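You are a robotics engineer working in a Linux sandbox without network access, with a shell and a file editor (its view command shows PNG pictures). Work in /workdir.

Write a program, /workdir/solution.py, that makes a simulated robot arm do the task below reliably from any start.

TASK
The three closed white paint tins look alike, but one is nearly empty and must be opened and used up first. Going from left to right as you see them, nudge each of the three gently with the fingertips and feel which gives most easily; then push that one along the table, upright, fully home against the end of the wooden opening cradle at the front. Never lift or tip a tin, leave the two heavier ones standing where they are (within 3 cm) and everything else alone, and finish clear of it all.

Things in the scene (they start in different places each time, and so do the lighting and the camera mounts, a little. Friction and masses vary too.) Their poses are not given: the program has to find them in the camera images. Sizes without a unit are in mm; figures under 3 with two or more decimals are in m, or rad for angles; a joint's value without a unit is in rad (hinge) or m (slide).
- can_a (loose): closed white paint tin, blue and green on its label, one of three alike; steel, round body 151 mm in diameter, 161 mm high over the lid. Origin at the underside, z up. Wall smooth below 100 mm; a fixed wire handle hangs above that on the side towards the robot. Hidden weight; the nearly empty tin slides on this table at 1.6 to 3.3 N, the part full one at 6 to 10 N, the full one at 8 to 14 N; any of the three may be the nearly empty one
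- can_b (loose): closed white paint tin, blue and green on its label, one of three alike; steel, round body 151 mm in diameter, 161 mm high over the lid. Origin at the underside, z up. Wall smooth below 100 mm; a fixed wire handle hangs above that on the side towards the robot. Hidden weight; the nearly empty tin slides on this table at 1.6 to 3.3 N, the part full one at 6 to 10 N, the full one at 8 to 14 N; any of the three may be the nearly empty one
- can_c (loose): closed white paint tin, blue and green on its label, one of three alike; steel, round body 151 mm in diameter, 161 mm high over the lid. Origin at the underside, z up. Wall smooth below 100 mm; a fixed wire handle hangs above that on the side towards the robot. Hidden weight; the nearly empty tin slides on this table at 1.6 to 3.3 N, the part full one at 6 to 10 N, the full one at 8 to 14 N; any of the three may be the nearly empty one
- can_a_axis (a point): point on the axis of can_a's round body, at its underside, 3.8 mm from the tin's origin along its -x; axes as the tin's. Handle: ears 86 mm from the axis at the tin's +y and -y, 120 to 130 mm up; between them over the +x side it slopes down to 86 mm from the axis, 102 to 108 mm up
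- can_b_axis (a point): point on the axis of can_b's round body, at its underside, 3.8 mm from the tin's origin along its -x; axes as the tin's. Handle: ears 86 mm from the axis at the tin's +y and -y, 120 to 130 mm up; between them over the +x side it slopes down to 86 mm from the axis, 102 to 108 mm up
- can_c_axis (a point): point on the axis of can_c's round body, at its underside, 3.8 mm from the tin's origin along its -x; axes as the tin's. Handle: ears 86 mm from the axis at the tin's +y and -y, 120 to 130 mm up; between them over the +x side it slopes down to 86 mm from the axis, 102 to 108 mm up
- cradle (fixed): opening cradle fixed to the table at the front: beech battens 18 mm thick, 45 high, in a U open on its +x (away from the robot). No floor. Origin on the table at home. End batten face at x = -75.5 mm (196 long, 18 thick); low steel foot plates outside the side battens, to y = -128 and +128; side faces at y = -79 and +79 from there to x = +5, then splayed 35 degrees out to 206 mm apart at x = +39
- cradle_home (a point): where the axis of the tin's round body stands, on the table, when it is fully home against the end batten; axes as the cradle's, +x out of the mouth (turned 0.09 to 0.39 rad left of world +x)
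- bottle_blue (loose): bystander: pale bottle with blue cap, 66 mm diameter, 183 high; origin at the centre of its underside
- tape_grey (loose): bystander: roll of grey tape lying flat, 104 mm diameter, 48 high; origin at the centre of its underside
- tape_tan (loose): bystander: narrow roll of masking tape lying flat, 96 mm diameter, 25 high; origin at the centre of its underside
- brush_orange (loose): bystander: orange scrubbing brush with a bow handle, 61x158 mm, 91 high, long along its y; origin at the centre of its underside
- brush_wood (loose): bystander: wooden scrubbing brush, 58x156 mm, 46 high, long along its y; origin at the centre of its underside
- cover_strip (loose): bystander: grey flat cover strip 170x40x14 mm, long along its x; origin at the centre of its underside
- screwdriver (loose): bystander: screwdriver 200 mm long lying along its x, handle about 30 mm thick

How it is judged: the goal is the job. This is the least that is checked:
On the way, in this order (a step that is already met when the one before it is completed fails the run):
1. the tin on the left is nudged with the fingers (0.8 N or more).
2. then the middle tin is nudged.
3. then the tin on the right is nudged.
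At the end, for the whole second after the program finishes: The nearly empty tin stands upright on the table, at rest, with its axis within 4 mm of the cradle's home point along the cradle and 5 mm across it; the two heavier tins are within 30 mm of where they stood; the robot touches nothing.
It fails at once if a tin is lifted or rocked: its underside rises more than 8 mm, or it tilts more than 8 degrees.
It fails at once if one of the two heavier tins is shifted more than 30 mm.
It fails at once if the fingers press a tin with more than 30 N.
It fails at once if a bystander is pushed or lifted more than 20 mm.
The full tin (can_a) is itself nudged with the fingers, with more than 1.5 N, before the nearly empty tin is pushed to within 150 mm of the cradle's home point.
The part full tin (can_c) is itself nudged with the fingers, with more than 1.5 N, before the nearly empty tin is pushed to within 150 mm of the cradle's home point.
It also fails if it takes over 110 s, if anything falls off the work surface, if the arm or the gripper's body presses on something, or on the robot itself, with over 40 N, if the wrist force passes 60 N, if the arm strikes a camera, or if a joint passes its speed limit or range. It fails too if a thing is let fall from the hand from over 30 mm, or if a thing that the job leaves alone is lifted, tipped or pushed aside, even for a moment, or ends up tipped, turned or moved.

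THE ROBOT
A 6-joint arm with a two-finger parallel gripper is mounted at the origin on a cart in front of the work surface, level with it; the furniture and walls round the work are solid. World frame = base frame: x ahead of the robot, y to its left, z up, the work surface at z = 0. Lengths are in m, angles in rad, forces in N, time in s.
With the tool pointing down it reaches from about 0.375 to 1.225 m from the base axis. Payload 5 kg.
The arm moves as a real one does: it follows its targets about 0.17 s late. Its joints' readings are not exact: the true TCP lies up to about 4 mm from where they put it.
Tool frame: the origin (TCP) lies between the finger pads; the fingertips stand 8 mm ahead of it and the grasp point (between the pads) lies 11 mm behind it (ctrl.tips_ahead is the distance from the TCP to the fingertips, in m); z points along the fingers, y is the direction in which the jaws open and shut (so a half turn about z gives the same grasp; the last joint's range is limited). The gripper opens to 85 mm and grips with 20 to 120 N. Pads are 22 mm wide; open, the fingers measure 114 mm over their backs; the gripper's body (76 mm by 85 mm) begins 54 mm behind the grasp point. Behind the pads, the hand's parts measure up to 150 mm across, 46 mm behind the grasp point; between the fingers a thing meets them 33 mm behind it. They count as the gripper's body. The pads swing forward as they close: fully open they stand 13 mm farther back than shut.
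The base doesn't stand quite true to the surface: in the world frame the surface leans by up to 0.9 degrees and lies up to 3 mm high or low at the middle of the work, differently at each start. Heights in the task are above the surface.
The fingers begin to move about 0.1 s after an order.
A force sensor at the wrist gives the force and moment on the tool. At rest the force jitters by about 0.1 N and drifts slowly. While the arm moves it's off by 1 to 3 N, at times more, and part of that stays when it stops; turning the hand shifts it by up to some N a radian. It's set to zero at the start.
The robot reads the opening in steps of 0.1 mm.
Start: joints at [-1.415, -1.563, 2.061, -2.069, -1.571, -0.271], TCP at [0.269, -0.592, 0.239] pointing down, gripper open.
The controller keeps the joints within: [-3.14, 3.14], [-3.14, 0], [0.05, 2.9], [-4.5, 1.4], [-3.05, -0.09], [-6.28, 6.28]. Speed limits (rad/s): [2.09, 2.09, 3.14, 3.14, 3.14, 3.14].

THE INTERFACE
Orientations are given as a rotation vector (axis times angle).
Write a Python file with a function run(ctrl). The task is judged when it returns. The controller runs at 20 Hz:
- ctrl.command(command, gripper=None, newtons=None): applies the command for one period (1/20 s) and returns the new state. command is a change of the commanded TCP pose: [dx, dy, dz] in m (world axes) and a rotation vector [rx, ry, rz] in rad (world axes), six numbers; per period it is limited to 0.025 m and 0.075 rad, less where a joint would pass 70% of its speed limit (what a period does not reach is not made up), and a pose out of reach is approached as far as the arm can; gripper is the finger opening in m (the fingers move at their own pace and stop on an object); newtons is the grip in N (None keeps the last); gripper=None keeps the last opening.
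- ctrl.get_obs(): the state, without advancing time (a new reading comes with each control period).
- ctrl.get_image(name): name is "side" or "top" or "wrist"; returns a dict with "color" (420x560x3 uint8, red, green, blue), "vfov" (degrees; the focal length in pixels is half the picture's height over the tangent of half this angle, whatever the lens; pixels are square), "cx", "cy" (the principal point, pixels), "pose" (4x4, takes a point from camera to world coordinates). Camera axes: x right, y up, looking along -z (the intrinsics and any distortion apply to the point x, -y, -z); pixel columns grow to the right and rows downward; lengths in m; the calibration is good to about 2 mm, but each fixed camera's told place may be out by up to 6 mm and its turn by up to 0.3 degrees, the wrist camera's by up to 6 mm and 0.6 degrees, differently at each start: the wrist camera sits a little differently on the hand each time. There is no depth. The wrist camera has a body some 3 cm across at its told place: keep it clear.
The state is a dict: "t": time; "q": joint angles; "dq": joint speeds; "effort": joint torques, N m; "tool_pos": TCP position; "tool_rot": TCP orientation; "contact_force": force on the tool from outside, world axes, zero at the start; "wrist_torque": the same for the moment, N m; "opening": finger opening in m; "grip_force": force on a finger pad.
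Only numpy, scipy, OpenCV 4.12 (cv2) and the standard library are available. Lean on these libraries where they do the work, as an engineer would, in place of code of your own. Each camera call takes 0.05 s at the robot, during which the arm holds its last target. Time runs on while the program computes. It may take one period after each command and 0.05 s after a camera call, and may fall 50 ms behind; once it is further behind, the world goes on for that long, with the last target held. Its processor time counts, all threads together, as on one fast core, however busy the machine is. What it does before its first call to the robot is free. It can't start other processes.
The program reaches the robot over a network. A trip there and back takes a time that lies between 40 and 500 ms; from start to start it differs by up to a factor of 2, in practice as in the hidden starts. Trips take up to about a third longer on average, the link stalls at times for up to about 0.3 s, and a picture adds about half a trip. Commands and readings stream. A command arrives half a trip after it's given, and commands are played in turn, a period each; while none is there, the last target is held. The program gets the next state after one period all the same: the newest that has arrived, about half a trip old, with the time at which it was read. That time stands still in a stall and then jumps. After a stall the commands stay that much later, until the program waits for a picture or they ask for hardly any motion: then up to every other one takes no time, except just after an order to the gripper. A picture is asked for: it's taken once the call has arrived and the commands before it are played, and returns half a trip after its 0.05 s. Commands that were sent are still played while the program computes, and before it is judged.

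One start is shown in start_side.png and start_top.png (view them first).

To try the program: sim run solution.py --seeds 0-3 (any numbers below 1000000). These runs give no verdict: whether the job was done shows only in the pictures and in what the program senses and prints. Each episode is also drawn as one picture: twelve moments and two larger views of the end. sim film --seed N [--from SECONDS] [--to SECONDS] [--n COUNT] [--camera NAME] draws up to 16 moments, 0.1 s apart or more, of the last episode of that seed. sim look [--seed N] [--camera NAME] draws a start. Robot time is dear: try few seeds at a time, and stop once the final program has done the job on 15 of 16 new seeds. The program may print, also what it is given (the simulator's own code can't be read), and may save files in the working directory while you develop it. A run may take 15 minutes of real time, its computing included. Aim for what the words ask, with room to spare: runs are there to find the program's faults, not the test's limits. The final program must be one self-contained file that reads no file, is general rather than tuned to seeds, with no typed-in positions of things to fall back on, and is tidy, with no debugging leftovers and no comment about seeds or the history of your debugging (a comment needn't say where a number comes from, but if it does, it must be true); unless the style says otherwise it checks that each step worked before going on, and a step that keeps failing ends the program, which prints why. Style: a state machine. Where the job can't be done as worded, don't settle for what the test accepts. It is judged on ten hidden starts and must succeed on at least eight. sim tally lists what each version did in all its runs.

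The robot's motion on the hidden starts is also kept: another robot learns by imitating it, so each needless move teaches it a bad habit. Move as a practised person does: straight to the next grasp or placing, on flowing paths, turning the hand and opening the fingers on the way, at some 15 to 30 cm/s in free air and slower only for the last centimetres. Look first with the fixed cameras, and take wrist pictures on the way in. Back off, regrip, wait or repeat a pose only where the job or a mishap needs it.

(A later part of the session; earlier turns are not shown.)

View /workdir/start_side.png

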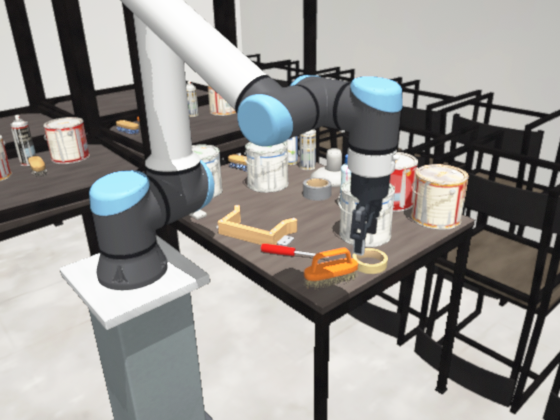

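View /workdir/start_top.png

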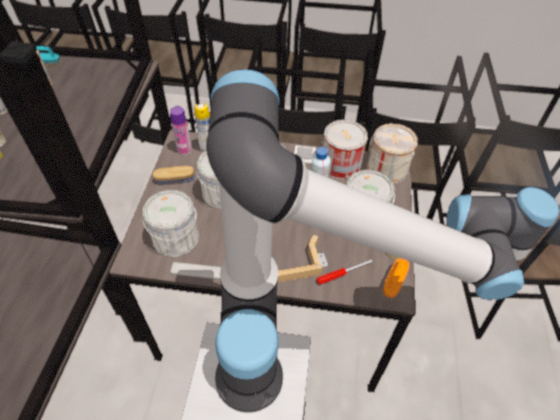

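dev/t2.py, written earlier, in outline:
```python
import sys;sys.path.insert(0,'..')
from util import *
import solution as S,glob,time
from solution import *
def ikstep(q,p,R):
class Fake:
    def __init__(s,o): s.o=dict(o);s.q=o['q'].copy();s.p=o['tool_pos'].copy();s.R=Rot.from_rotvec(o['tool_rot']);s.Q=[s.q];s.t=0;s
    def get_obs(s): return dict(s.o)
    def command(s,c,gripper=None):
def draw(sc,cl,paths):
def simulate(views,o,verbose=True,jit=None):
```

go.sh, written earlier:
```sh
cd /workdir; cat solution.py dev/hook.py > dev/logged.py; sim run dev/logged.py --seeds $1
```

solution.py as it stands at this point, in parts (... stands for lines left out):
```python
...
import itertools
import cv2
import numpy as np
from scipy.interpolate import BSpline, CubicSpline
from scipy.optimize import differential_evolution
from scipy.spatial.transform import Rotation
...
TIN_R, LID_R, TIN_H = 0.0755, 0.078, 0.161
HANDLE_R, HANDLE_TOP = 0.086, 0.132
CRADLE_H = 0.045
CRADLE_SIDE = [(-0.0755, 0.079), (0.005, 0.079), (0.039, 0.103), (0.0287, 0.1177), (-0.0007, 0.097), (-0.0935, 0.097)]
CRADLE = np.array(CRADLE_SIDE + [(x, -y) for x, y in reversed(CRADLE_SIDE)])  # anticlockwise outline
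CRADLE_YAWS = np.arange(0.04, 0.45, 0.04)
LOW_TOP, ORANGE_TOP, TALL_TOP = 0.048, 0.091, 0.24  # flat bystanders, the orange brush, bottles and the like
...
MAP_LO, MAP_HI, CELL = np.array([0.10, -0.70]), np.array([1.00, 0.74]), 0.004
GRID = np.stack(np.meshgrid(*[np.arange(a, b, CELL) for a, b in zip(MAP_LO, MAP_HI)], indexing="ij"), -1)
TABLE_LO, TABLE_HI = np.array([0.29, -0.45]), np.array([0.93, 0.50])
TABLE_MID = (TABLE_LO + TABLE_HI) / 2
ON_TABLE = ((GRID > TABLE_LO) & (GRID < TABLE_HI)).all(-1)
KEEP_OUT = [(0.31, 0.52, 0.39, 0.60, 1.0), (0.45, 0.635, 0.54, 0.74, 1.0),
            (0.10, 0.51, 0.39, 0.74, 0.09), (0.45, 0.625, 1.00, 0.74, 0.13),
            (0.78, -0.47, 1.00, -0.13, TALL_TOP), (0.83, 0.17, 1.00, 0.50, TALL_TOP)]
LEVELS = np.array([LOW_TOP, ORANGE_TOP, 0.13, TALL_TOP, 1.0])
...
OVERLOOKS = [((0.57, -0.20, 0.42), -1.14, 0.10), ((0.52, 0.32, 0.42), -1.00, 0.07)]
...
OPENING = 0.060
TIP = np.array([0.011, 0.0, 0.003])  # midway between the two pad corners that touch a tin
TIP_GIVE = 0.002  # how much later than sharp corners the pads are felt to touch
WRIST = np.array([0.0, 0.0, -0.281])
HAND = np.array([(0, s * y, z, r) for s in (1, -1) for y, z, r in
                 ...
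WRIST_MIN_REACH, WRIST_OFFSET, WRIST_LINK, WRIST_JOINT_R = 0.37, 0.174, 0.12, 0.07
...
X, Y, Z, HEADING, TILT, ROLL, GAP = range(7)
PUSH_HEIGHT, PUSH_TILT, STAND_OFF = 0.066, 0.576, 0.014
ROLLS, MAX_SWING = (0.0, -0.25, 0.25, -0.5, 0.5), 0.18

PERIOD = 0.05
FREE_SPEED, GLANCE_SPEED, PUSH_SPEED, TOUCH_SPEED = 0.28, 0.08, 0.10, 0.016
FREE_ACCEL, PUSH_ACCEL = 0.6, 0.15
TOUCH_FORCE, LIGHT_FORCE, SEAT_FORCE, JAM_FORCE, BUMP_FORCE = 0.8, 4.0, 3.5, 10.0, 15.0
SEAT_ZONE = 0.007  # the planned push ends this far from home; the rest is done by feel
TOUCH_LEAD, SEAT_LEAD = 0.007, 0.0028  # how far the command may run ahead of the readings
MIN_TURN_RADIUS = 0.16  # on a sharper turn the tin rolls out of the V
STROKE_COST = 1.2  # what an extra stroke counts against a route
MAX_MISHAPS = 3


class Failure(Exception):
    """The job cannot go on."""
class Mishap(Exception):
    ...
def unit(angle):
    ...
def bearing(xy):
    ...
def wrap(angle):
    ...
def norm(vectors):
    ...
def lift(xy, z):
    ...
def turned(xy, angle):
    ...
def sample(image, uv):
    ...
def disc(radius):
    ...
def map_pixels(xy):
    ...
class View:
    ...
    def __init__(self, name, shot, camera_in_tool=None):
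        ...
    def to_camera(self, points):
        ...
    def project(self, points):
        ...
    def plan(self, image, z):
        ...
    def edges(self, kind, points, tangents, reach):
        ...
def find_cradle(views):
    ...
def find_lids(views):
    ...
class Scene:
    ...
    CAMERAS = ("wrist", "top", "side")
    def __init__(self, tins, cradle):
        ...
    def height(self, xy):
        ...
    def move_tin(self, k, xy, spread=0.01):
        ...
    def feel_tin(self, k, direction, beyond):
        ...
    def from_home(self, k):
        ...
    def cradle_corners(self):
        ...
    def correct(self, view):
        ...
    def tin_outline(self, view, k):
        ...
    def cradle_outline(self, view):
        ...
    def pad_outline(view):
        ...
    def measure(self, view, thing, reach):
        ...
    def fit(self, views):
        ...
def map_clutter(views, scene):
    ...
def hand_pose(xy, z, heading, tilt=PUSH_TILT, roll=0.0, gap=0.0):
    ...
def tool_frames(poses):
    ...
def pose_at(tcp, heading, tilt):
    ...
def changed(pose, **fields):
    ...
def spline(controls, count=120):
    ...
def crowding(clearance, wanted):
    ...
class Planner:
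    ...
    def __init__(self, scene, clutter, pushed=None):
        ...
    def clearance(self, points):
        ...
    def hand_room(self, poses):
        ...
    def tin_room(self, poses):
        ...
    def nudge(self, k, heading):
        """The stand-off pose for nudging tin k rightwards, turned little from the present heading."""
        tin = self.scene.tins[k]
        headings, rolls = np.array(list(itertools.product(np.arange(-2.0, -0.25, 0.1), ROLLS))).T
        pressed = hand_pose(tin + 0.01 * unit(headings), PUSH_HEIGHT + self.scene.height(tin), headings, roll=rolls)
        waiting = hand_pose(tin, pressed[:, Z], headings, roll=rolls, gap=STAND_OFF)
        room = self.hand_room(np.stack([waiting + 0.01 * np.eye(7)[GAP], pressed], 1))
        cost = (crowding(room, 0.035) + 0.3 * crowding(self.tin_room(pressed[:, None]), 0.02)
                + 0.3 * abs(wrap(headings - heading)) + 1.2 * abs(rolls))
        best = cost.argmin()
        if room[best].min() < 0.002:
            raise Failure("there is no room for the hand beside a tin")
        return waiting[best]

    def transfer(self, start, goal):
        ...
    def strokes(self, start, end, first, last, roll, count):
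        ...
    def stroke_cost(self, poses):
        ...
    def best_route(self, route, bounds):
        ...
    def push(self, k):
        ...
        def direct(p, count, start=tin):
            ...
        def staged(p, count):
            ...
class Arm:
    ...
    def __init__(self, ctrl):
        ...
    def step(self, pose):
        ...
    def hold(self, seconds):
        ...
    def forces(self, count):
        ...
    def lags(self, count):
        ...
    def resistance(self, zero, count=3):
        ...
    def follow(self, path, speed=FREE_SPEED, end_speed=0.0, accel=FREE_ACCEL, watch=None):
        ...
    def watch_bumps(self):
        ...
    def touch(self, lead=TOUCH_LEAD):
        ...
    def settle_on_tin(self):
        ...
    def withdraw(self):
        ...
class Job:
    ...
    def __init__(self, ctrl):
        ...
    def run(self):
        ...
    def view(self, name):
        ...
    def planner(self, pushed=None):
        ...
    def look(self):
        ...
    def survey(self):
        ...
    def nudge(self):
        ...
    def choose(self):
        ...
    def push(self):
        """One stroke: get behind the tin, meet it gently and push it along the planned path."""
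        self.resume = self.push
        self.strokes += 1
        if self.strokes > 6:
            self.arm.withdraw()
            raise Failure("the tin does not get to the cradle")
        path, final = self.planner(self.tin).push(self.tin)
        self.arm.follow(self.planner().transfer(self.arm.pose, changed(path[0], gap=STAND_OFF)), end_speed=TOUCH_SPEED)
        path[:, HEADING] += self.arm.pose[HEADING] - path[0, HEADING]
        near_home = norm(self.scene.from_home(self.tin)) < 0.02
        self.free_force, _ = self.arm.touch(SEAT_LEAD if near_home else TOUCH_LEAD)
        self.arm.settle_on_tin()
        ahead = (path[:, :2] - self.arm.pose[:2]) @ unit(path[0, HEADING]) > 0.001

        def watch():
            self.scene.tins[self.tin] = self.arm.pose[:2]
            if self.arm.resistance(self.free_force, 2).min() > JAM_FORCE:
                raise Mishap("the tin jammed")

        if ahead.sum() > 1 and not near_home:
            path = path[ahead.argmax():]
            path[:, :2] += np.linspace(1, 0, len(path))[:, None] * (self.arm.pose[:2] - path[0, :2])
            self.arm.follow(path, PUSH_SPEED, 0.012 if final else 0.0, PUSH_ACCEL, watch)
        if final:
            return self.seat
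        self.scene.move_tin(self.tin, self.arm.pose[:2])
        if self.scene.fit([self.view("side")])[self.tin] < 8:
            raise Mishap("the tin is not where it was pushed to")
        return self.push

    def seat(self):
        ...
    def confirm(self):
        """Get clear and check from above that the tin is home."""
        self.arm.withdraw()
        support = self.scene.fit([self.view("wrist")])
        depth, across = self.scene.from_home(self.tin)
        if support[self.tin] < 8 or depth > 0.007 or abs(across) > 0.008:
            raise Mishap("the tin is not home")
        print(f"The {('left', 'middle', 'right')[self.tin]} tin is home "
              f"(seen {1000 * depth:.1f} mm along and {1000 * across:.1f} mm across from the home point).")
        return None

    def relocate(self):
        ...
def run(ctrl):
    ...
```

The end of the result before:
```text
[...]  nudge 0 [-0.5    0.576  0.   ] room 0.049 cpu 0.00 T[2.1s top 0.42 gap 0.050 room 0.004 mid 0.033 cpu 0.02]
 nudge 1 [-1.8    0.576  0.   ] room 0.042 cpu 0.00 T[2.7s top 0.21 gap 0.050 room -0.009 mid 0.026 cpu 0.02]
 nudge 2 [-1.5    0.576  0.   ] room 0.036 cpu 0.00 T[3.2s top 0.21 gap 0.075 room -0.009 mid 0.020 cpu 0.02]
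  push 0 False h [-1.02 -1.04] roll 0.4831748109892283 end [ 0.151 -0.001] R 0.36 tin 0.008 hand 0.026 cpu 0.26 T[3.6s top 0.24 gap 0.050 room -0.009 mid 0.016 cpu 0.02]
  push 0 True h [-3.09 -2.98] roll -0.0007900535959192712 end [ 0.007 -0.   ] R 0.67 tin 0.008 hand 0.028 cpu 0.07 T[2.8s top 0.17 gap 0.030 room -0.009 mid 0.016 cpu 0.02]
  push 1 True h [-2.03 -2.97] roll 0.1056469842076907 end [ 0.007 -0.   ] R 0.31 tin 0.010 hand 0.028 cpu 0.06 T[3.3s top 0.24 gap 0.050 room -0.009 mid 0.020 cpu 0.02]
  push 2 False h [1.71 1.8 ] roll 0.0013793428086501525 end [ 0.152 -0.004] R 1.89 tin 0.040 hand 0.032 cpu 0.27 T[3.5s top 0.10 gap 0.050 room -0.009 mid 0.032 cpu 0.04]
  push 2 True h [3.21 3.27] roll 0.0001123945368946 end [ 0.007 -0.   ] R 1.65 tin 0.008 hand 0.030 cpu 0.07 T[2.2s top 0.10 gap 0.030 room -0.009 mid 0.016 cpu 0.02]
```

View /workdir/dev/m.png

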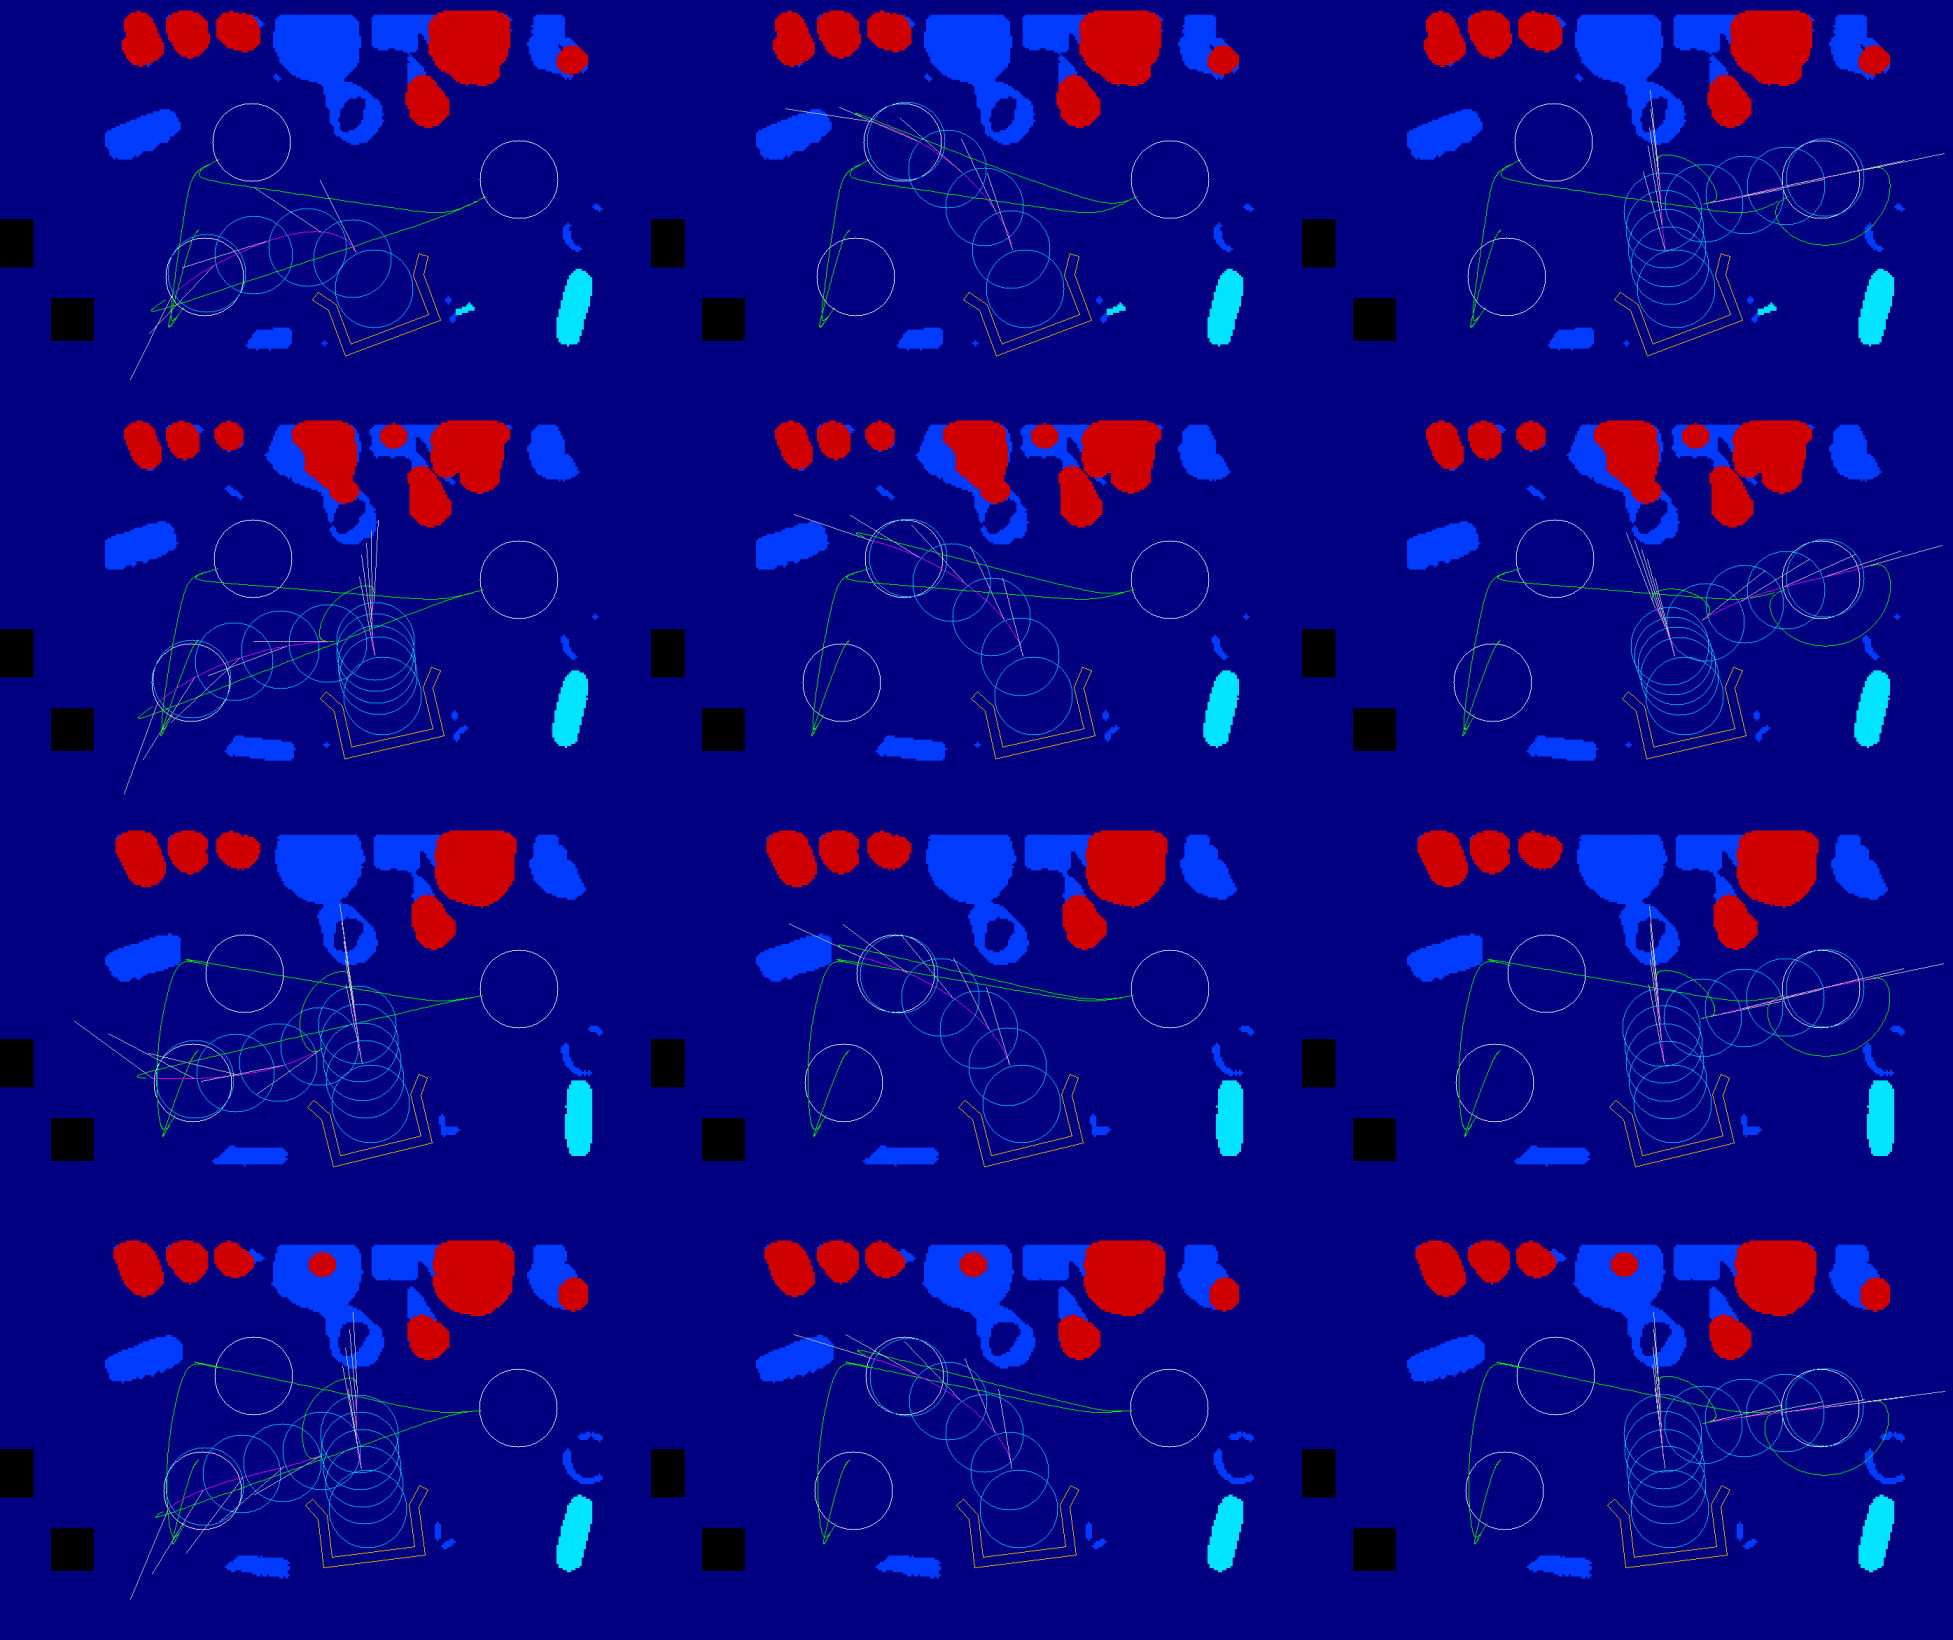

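```bash
cd /workdir; sed -i 's/np.arange(-2.0, -0.25, 0.1)/np.arange(-1.5, -0.25, 0.1)/; s/^MIN_TURN_RADIUS = 0.16  # on a sharper turn the tin rolls out of the V/MIN_TURN_RADIUS = 0.20  # on much sharper turns the tin would roll out of the V/' solution.py; bash dev/go.sh 11; bash dev/go.sh 13-14
```

```text
seed 11: ran (38.23 s, 0.4 s of it while the program computed)
  peaks (forces smoothed over 0.04 s; joint_speed as a share of its limit): {'wrist_N': 12.98, 'joint_speed': 0.35}
  printed:
     cam [ 0.0693  0.016  -0.1344] [3.e-04 1.e+00 8.e-04]
     fit [152 114 196 283] [430.0, 308.0, 686.0, 219.0, 616.0, -291.0, 401.0, -18.0, 363.0]
     touch t 9.7 gap 0.4 cmd -5.8 h -0.60 roll 0.00
     touch t 14.1 gap -2.2 cmd -9.5 h -1.10 roll 0.00
     touch t 19.3 gap -1.5 cmd -8.4 h -1.10 roll 0.00
    Sliding forces, left to right: 2.1, 6.8, 10.2 N.
     push False [556.  13.] room tin 29 hand 29
     touch t 24.8 gap 2.2 cmd -4.1 h -0.97 roll 0.33
     fit [29 11 31 67] [549.0, 14.0, 691.0, 211.0, 619.0, -298.0, 402.0, -19.0, 364.0]
     push True [408. -16.] room tin 20 hand 29
     touch t 32.2 gap 6.5 cmd 0.1 h -3.04 roll -0.00
     seat [-1.1 -0. ]
     fit [25  5 22  6] [407.0, -15.0, 694.0, 212.0, 622.0, -294.0, 404.0, -17.0, 363.0]
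    The left tin is home (seen 4.3 mm along and 0.6 mm across from the home point).
     log 51757
seed 11 drawn, picture: /workdir/pics/film_17_11.png
1 run
seed 13: ran (32.64 s, 0.14 s of it while the program computed)
  peaks (forces smoothed over 0.04 s; joint_speed as a share of its limit): {'wrist_N': 12.56, 'joint_speed': 0.35}
  printed:
     cam [ 0.0693  0.016  -0.1344] [3.e-04 1.e+00 8.e-04]
     fit [179 128 154 283] [457.0, 331.0, 665.0, 233.0, 635.0, -290.0, 411.0, -9.0, 239.0]
     touch t 9.8 gap 1.5 cmd -5.0 h -0.50 roll 0.00
     touch t 14.1 gap 2.3 cmd -4.9 h -1.50 roll 0.25
     touch t 19.0 gap 3.1 cmd -4.2 h -1.40 roll 0.00
    Sliding forces, left to right: 5.9, 1.8, 8.7 N.
     push True [417.  -5.] room tin 35 hand 29
     touch t 24.2 gap 1.5 cmd -4.8 h -2.01 roll 0.01
     seat [-1.6 -0. ]
     fit [30 29 17 10] [464.0, 326.0, 414.0, -5.0, 640.0, -290.0, 411.0, -8.0, 240.0]
    The middle tin is home (seen 3.1 mm along and 1.8 mm across from the home point).
     log 53460
seed 14: ran (41.17 s, 0.37 s of it while the program computed)
  peaks (forces smoothed over 0.04 s; joint_speed as a share of its limit): {'wrist_N': 11.76, 'joint_speed': 0.35}
  printed:
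     cam [ 0.0693  0.016  -0.1344] [3.e-04 1.e+00 8.e-04]
     fit [152 115 195 286] [439.0, 307.0, 667.0, 240.0, 624.0, -303.0, 406.0, 5.0, 108.0]
     touch t 10.3 gap 1.1 cmd -6.0 h -0.60 roll 0.00
     touch t 14.8 gap -3.2 cmd -10.3 h -1.20 roll 0.00
     touch t 20.2 gap -1.3 cmd -8.5 h -1.20 roll 0.00
    Sliding forces, left to right: 1.9, 6.1, 9.3 N.
     push False [564.   8.] room tin 13 hand 24
     touch t 26.0 gap 1.4 cmd -6.0 h -0.96 roll 0.33
     fit [28 16 28 75] [561.0, 9.0, 669.0, 232.0, 625.0, -311.0, 406.0, 4.0, 108.0]
     push True [413.   5.] room tin 21 hand 42
     touch t 34.0 gap 3.1 cmd -4.2 h -3.13 roll -0.00
     seat [-4.9 -0. ]
     fit [36 10  9  8] [408.0, 3.0, 669.0, 229.0, 626.0, -311.0, 406.0, 3.0, 108.0]
    The left tin is home (seen 2.9 mm along and 0.4 mm across from the home point).
     log 72692
seed 13 drawn, picture: /workdir/pics/film_19_13.png
seed 14 drawn, picture: /workdir/pics/film_19_14.png
2 run
```

```bash
cd /workdir/dev; python3 - <<'E'
from t2 import *
C=[]
for k in (51757,53460,72692):
    L=pickle.load(open('log_%s.pkl'%k,'rb'));St=L['steps'];i=[m[1] for m in L['marks'] if m[0]=='seat'][0];St=St[i-25:i+16]
    t=np.array([s[0]['t'] for s in St]);d=unit(St[20][1][3]);F=np.array([s[0]['contact_force'] for s in St]);p=np.array([s[0]['tool_pos'] for s in St])
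    s=(p[:,:2]-p[0,:2])@d*1e3;f=-(F[:,:2]@d);print(k,t[f.argmax()]);print(np.c_[t,s,f-f[0],F[:,2]-F[0,2],(p[:,2]-p[0,2])*1e3][17:37].round(2))
E
cd ..; sim film --seed 11 --from 35.2 --to 36.7 --n 16 --camera wrist
```

```text
51757 35.5833
[[35.06 11.19  0.65  0.95 -0.  ]
 [35.11 11.58  0.75  0.93 -0.01]
 [35.16 11.96  0.38  0.74 -0.  ]
 [35.2  12.28  0.4   0.98 -0.  ]
 [35.26 12.71  0.61  0.82  0.01]
 [35.31 13.09  0.8   0.9   0.  ]
 [35.36 13.36  3.18  0.17  0.02]
 [35.4  13.53  4.7   0.38  0.05]
 [35.45 13.71  6.71  0.51  0.12]
 [35.51 13.92  9.18  1.18  0.2 ]
 [35.55 14.06 10.84  1.54  0.27]
 [35.58 14.16 12.24  1.66  0.32]
 [35.66 13.97  8.8   1.04  0.41]
 [35.7  13.38  2.   -0.42  0.45]
 [35.74 12.19 -2.11  1.92  0.71]
 [35.8   9.03 -2.17  1.78  2.04]
 [35.85  5.49 -1.5   1.47  4.41]
 [35.9   1.75 -0.57  1.49  8.16]
 [35.96 -2.51 -1.01  0.8  14.57]
 [36.01 -5.87 -0.88  0.   21.9 ]]
53460 29.975
[[29.4   6.08  0.41 -0.57  0.01]
 [29.47  6.54  0.56 -0.4   0.01]
 [29.52  6.92  0.33 -0.47  0.02]
 [29.58  7.25  0.36 -0.17  0.01]
 [29.62  7.58  0.5  -0.29  0.02]
 [29.67  7.87  0.64 -0.53  0.01]
 [29.72  8.16  2.12 -0.49  0.02]
 [29.78  8.38  4.32 -0.73  0.06]
 [29.82  8.53  5.86 -1.15  0.1 ]
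 [29.87  8.69  7.95 -1.12  0.16]
 [29.92  8.87  9.83 -0.84  0.24]
 [29.98  9.02 11.53 -0.27  0.31]
 [30.02  9.02 11.23 -0.4   0.36]
 [30.08  8.51  3.94 -2.24  0.4 ]
 [30.12  7.32 -2.27 -1.17  0.59]
 [30.17  5.38 -2.5  -1.16  1.25]
 [30.22  1.51 -2.1  -0.55  3.43]
 [30.28 -2.21 -1.35 -0.99  6.69]
 [30.32 -5.94 -0.94 -1.42 11.5 ]
 [30.38 -9.46 -1.19 -1.71 17.97]]
72692 38.4583
[[37.85  4.99 -0.01  0.31 -0.  ]
 [37.9   5.22  0.33  0.11  0.  ]
 [37.95  5.5   0.57  0.36  0.  ]
 [38.    5.81  0.2   0.25  0.  ]
 [38.05  6.15  0.25  0.11  0.  ]
 [38.11  6.52  0.2   0.11  0.  ]
 [38.16  6.78  2.18 -0.25  0.01]
 [38.21  6.92  3.46 -0.65  0.05]
 [38.24  7.02  4.33 -0.45  0.07]
 [38.3   7.17  5.62 -0.21  0.12]
 [38.33  7.25  6.63 -0.04  0.17]
 [38.38  7.38  8.11  0.16  0.22]
 [38.46  7.59 10.77  0.58  0.31]
 [38.51  7.61 10.41  0.85  0.37]
 [38.56  7.25  5.06 -0.46  0.41]
 [38.61  6.23 -1.98  0.53  0.54]
 [38.66  4.02 -2.36  0.9   1.29]
 [38.68  2.48 -1.47  0.99  2.04]
 [38.74 -1.69 -0.88  0.37  4.94]
 [38.81 -6.67 -1.19  0.05 10.63]]
picture: /workdir/pics/part_0_11.png
```

```bash
cd /workdir; sim film --seed 11 --from 35.0 --to 38.2 --n 16 --camera top; cd dev; cat > t7.py <<'E'
from t2 import *
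I=[]
for k in sys.argv[1:]:
    L=pickle.load(open('log_%s.pkl'%k,'rb'));sh=L['shots'][1:] if 'ct' in L else L['shots']
    V=[View(n,im,CT) for n,im in sh];sc=Scene(find_lids(V[1:5]),find_cradle(V[:2]));sc.fit(V[:5])
    fin=[p for kk,p in L['paths'] if kk=='p'];j=norm(sc.tins-fin[0][0,:2]).argmin()
    for i in range(3): sc.move_tin(i,sc.tins[i])
    sc.move_tin(j,sc.cradle[:2]);v=V[-1];sc.fit([v]);print(k,sc.from_home(j)*1e3,sc.errors[0]*1e3)
    c=cv2.resize(sh[-1][1]['color'][...,::-1],None,fx=3,fy=3,interpolation=cv2.INTER_CUBIC)
    sc.tins[j]=sc.cradle[:2]
    for p in (sc.cradle_outline(v)[0],sc.tin_outline(v,j)[0]):
        w=lift(p[:,:2]-p[:,2:]*sc.plane[1:],p[:,2]+sc.height(p[:,:2]))
        for q in (v.project(w)+.5)*3: cv2.circle(c,tuple(np.clip(q,-9999,9999).astype(int).tolist()),2,(0,0,255),-1)
    I.append(c[:800,300:1300])
cv2.imwrite('m.png',np.vstack([np.hstack(I[:2]),np.hstack(I[2:4])]))
E
python3 t7.py 51757 53460 72692 24823
```

View /workdir/pics/part_0_11.png

View /workdir/dev/m.png

```text
picture: /workdir/pics/part_1_11.png
51757 [5.6443 1.3932] [-1.7742  5.6662  1.7099 -0.4146  1.137  -1.5788]
53460 [2.3971 3.6639] [-3.1876  2.8587 -2.8936 -2.1958  0.3001 -0.2923]
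72692 [2.131  0.7222] [-2.2997  4.3767 -1.2983 -0.317  -5.0778 -1.4764]
24823 [ 2.6224 -0.1929] [ 3.5893  4.0781 -0.7363  2.1006 -2.6058 -4.328 ]
```

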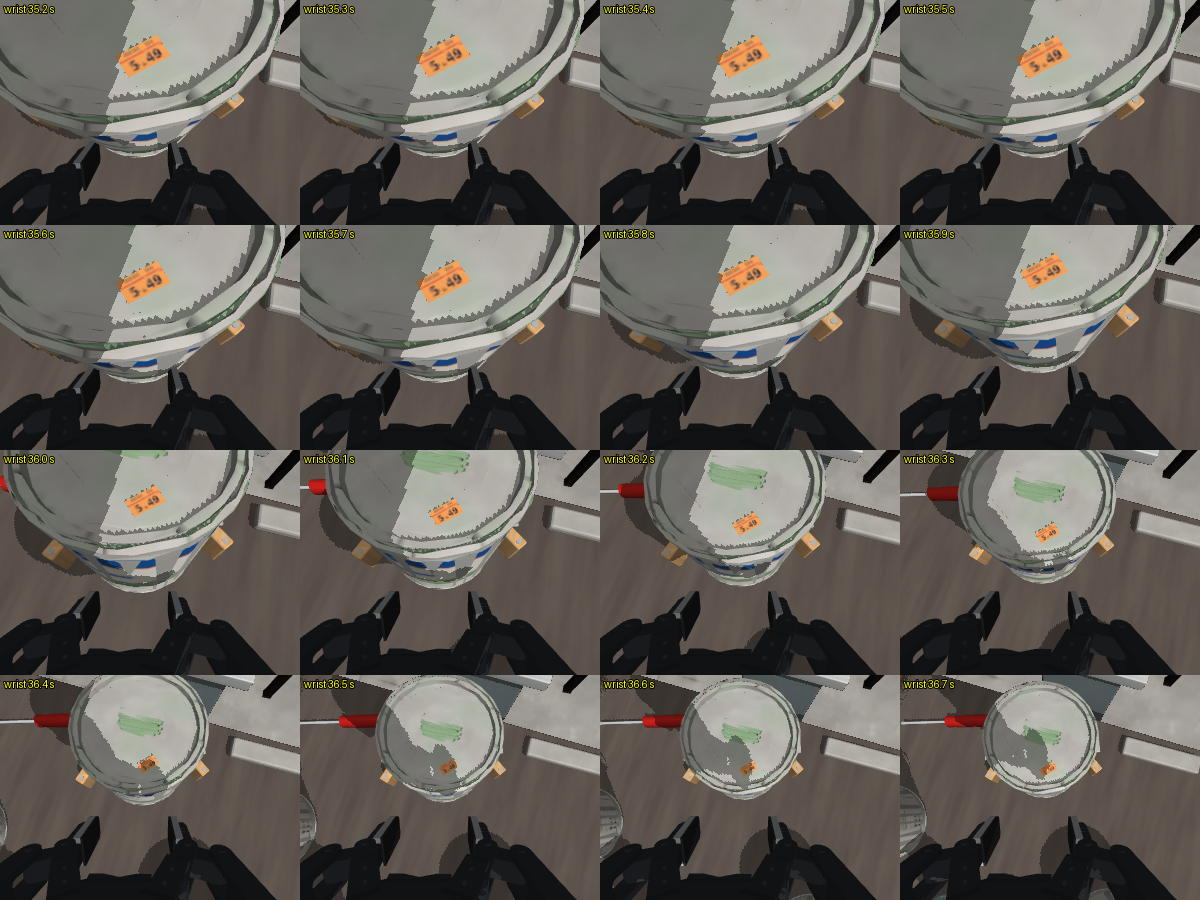

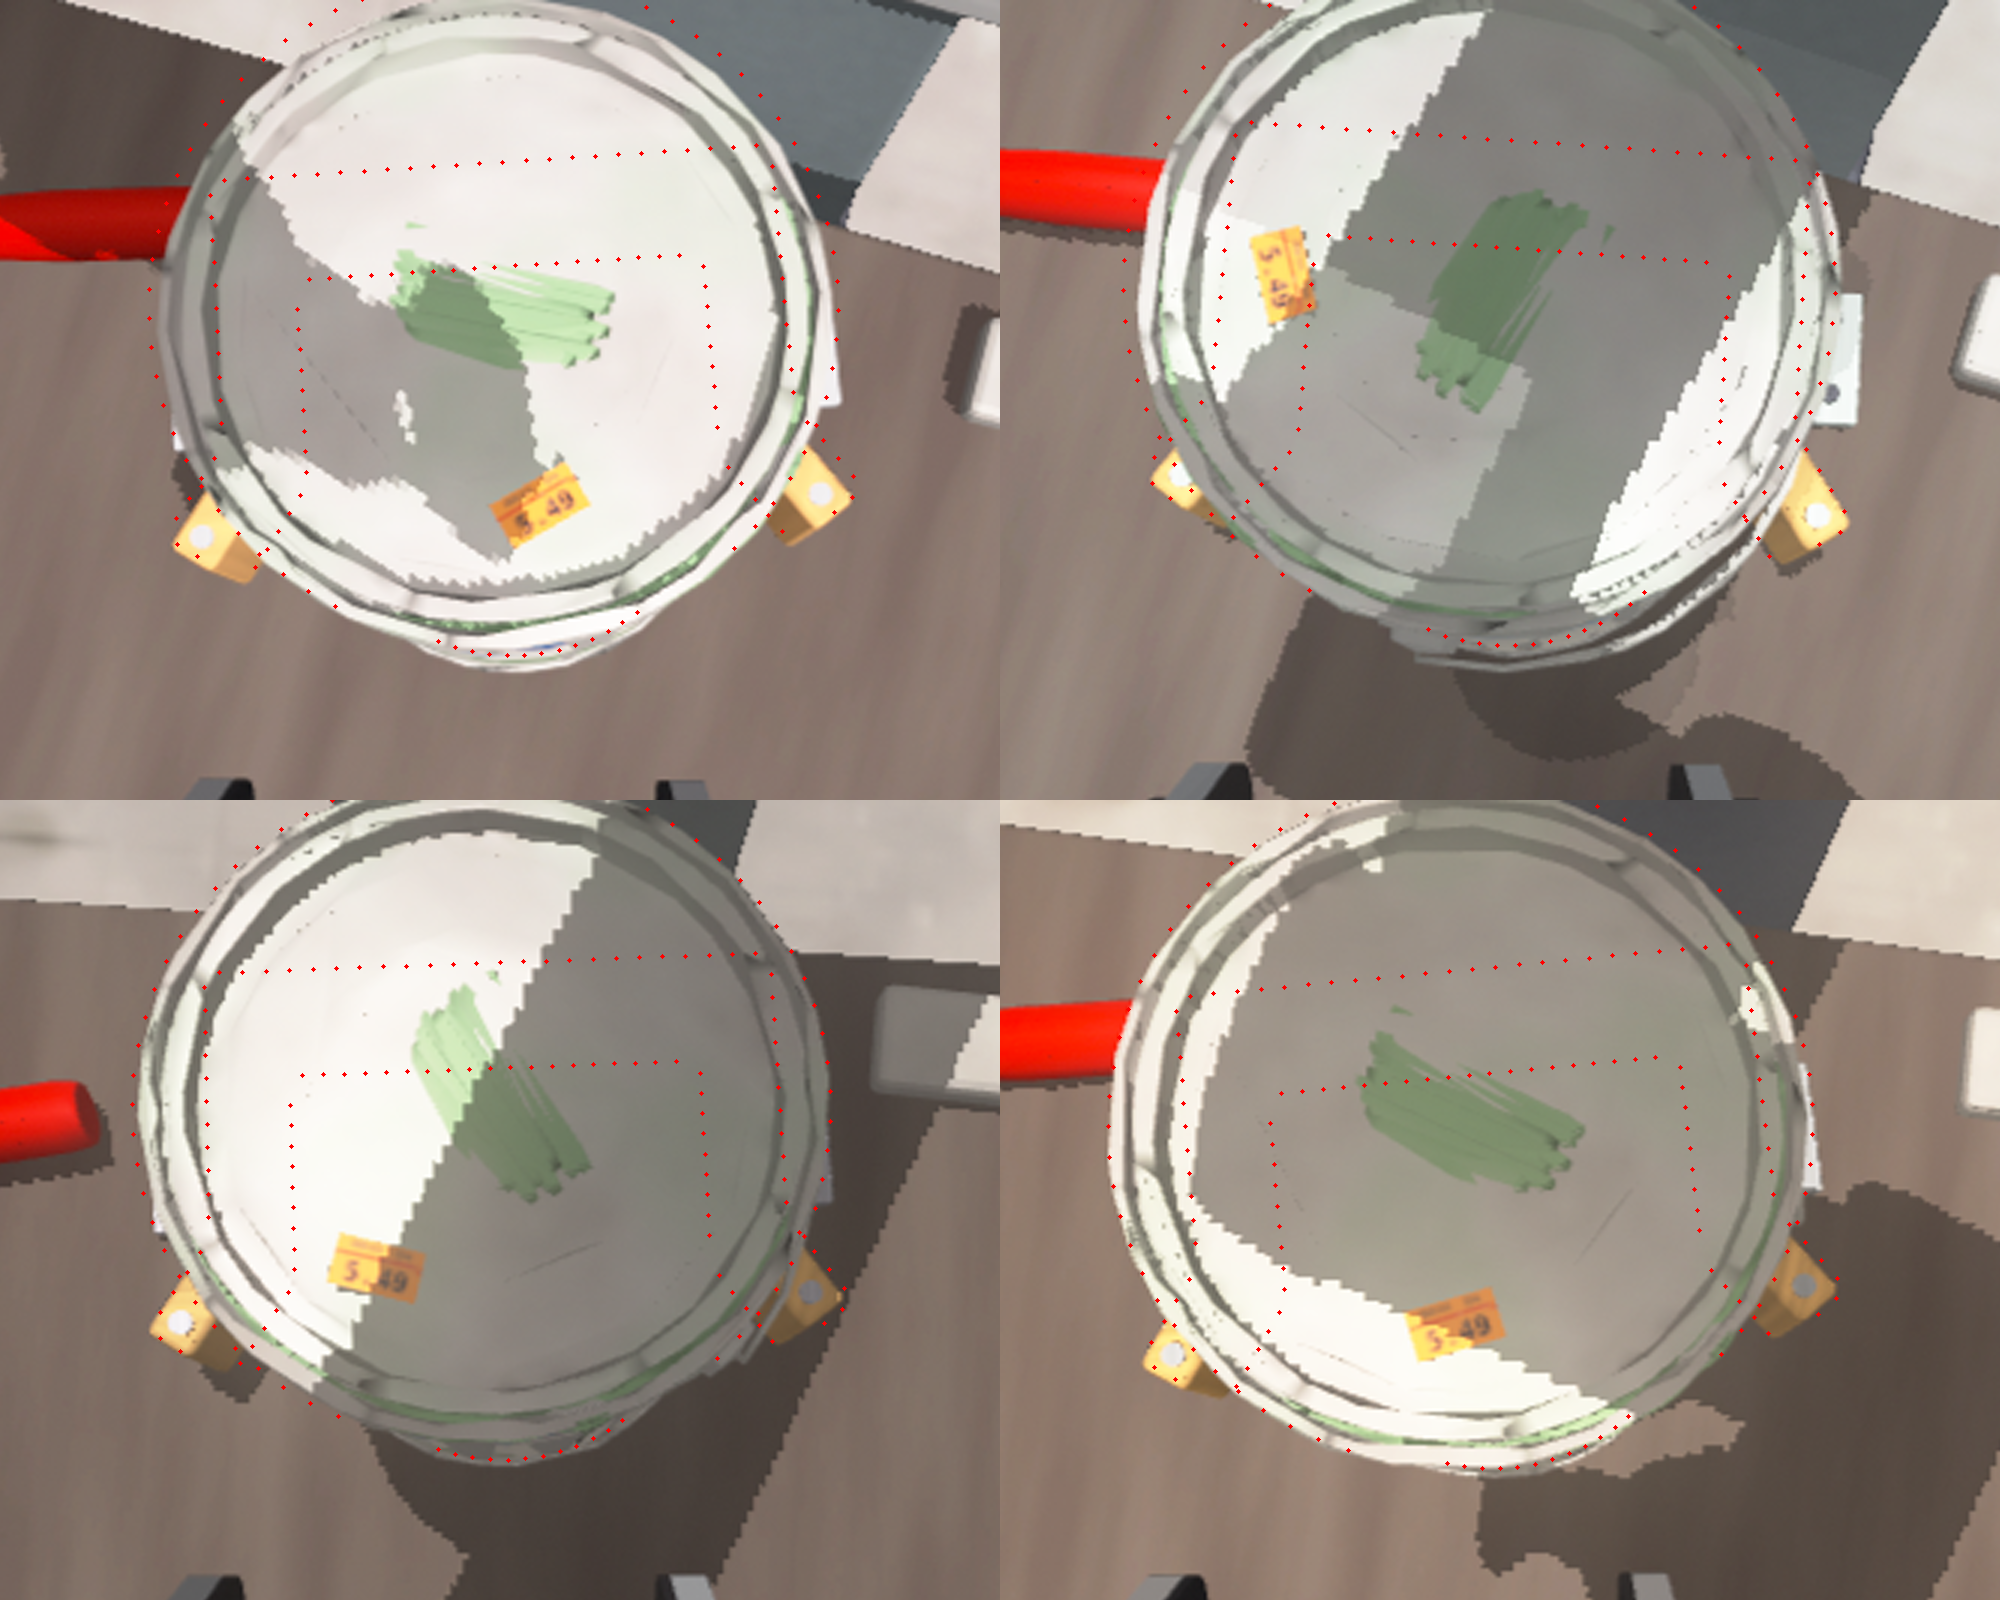

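```bash
cd /workdir; python3 - <<'E'
s=open('solution.py').read()
def rep(a,b):
    global s
    assert s.count(a)==1,(a,s.count(a)); s=s.replace(a,b)
s=s.replace("LID_R","RIM_R")
rep("TIN_R, RIM_R, TIN_H = 0.0755, 0.078, 0.161","TIN_R, RIM_R, TIN_H = 0.0755, 0.078, 0.161  # the rims at foot and lid stand a little proud of the body")
rep("self.tins[k] + np.where(facing, TIN_R, RIM_R)[:, None] * unit(angles)","self.tins[k] + RIM_R * unit(angles)")
rep("> TIN_R\n        xy","> RIM_R\n        xy")
rep('''            raise Mishap("the tin is not where it was pushed to")
''','''            raise Mishap("the tin is not where it was pushed to")
        if norm(self.scene.tins[self.tin] - self.arm.pose[:2]) < 0.008:  # still in the V, which places it best
            self.scene.tins[self.tin] = self.arm.pose[:2]
''')
rep('''self.scene.fit([self.view("wrist")])
        depth''','''self.scene.fit([self.view("top"), self.view("wrist")])
        depth''')
open('solution.py','w').write(s)
E
cd dev; python3 t7.py 51757 53460 72692 24823 84767 96776 68089; python3 - <<'E'
from t2 import *
for k in (51757,53460,72692,24823,84767,96776,68089):
    L=pickle.load(open('log_%s.pkl'%k,'rb'));St=L['steps'];i=[m[1] for m in L['marks'] if m[0]=='seat'][0];St=St[i-15:i+8]
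    h=St[10][1][3];F=np.array([s[0]['contact_force'] for s in St]);F=turned((F-F[:5].mean(0))[:,:2],-h);print(k,F[F[:,0].argmin()])
E
```

```text
51757 [3.4194 1.6066] [-1.8129  5.4196  2.5988  1.2958  1.2377 -0.4059]
53460 [2.1417 3.5942] [-3.2672  2.6269 -2.866  -1.5185  0.1853  0.5273]
72692 [1.0112 0.6628] [-2.2006  4.3348 -1.087  -1.358  -4.7041 -2.7768]
24823 [1.2778 0.2256] [ 3.5176  4.0659 -0.5751  1.8842 -3.091  -4.2553]
84767 [1.6083 0.7126] [-1.2761  5.2075  1.4027  2.8627 -0.3671  2.7994]
96776 [-0.0501  1.0599] [-1.0451  1.8741 -2.3596  3.4072 -5.4249 -3.073 ]
68089 [ 0.0598 -0.6722] [-0.5913  0.6538  0.7274  1.3367 -3.4677 -4.728 ]
51757 [-11.7992  -1.074 ]
53460 [-11.1257   0.147 ]
72692 [-10.7797  -0.7072]
24823 [-9.0207 -0.7428]
84767 [-9.5574 -1.1156]
96776 [-8.5019 -0.1321]
68089 [-9.0153 -1.1669]
```

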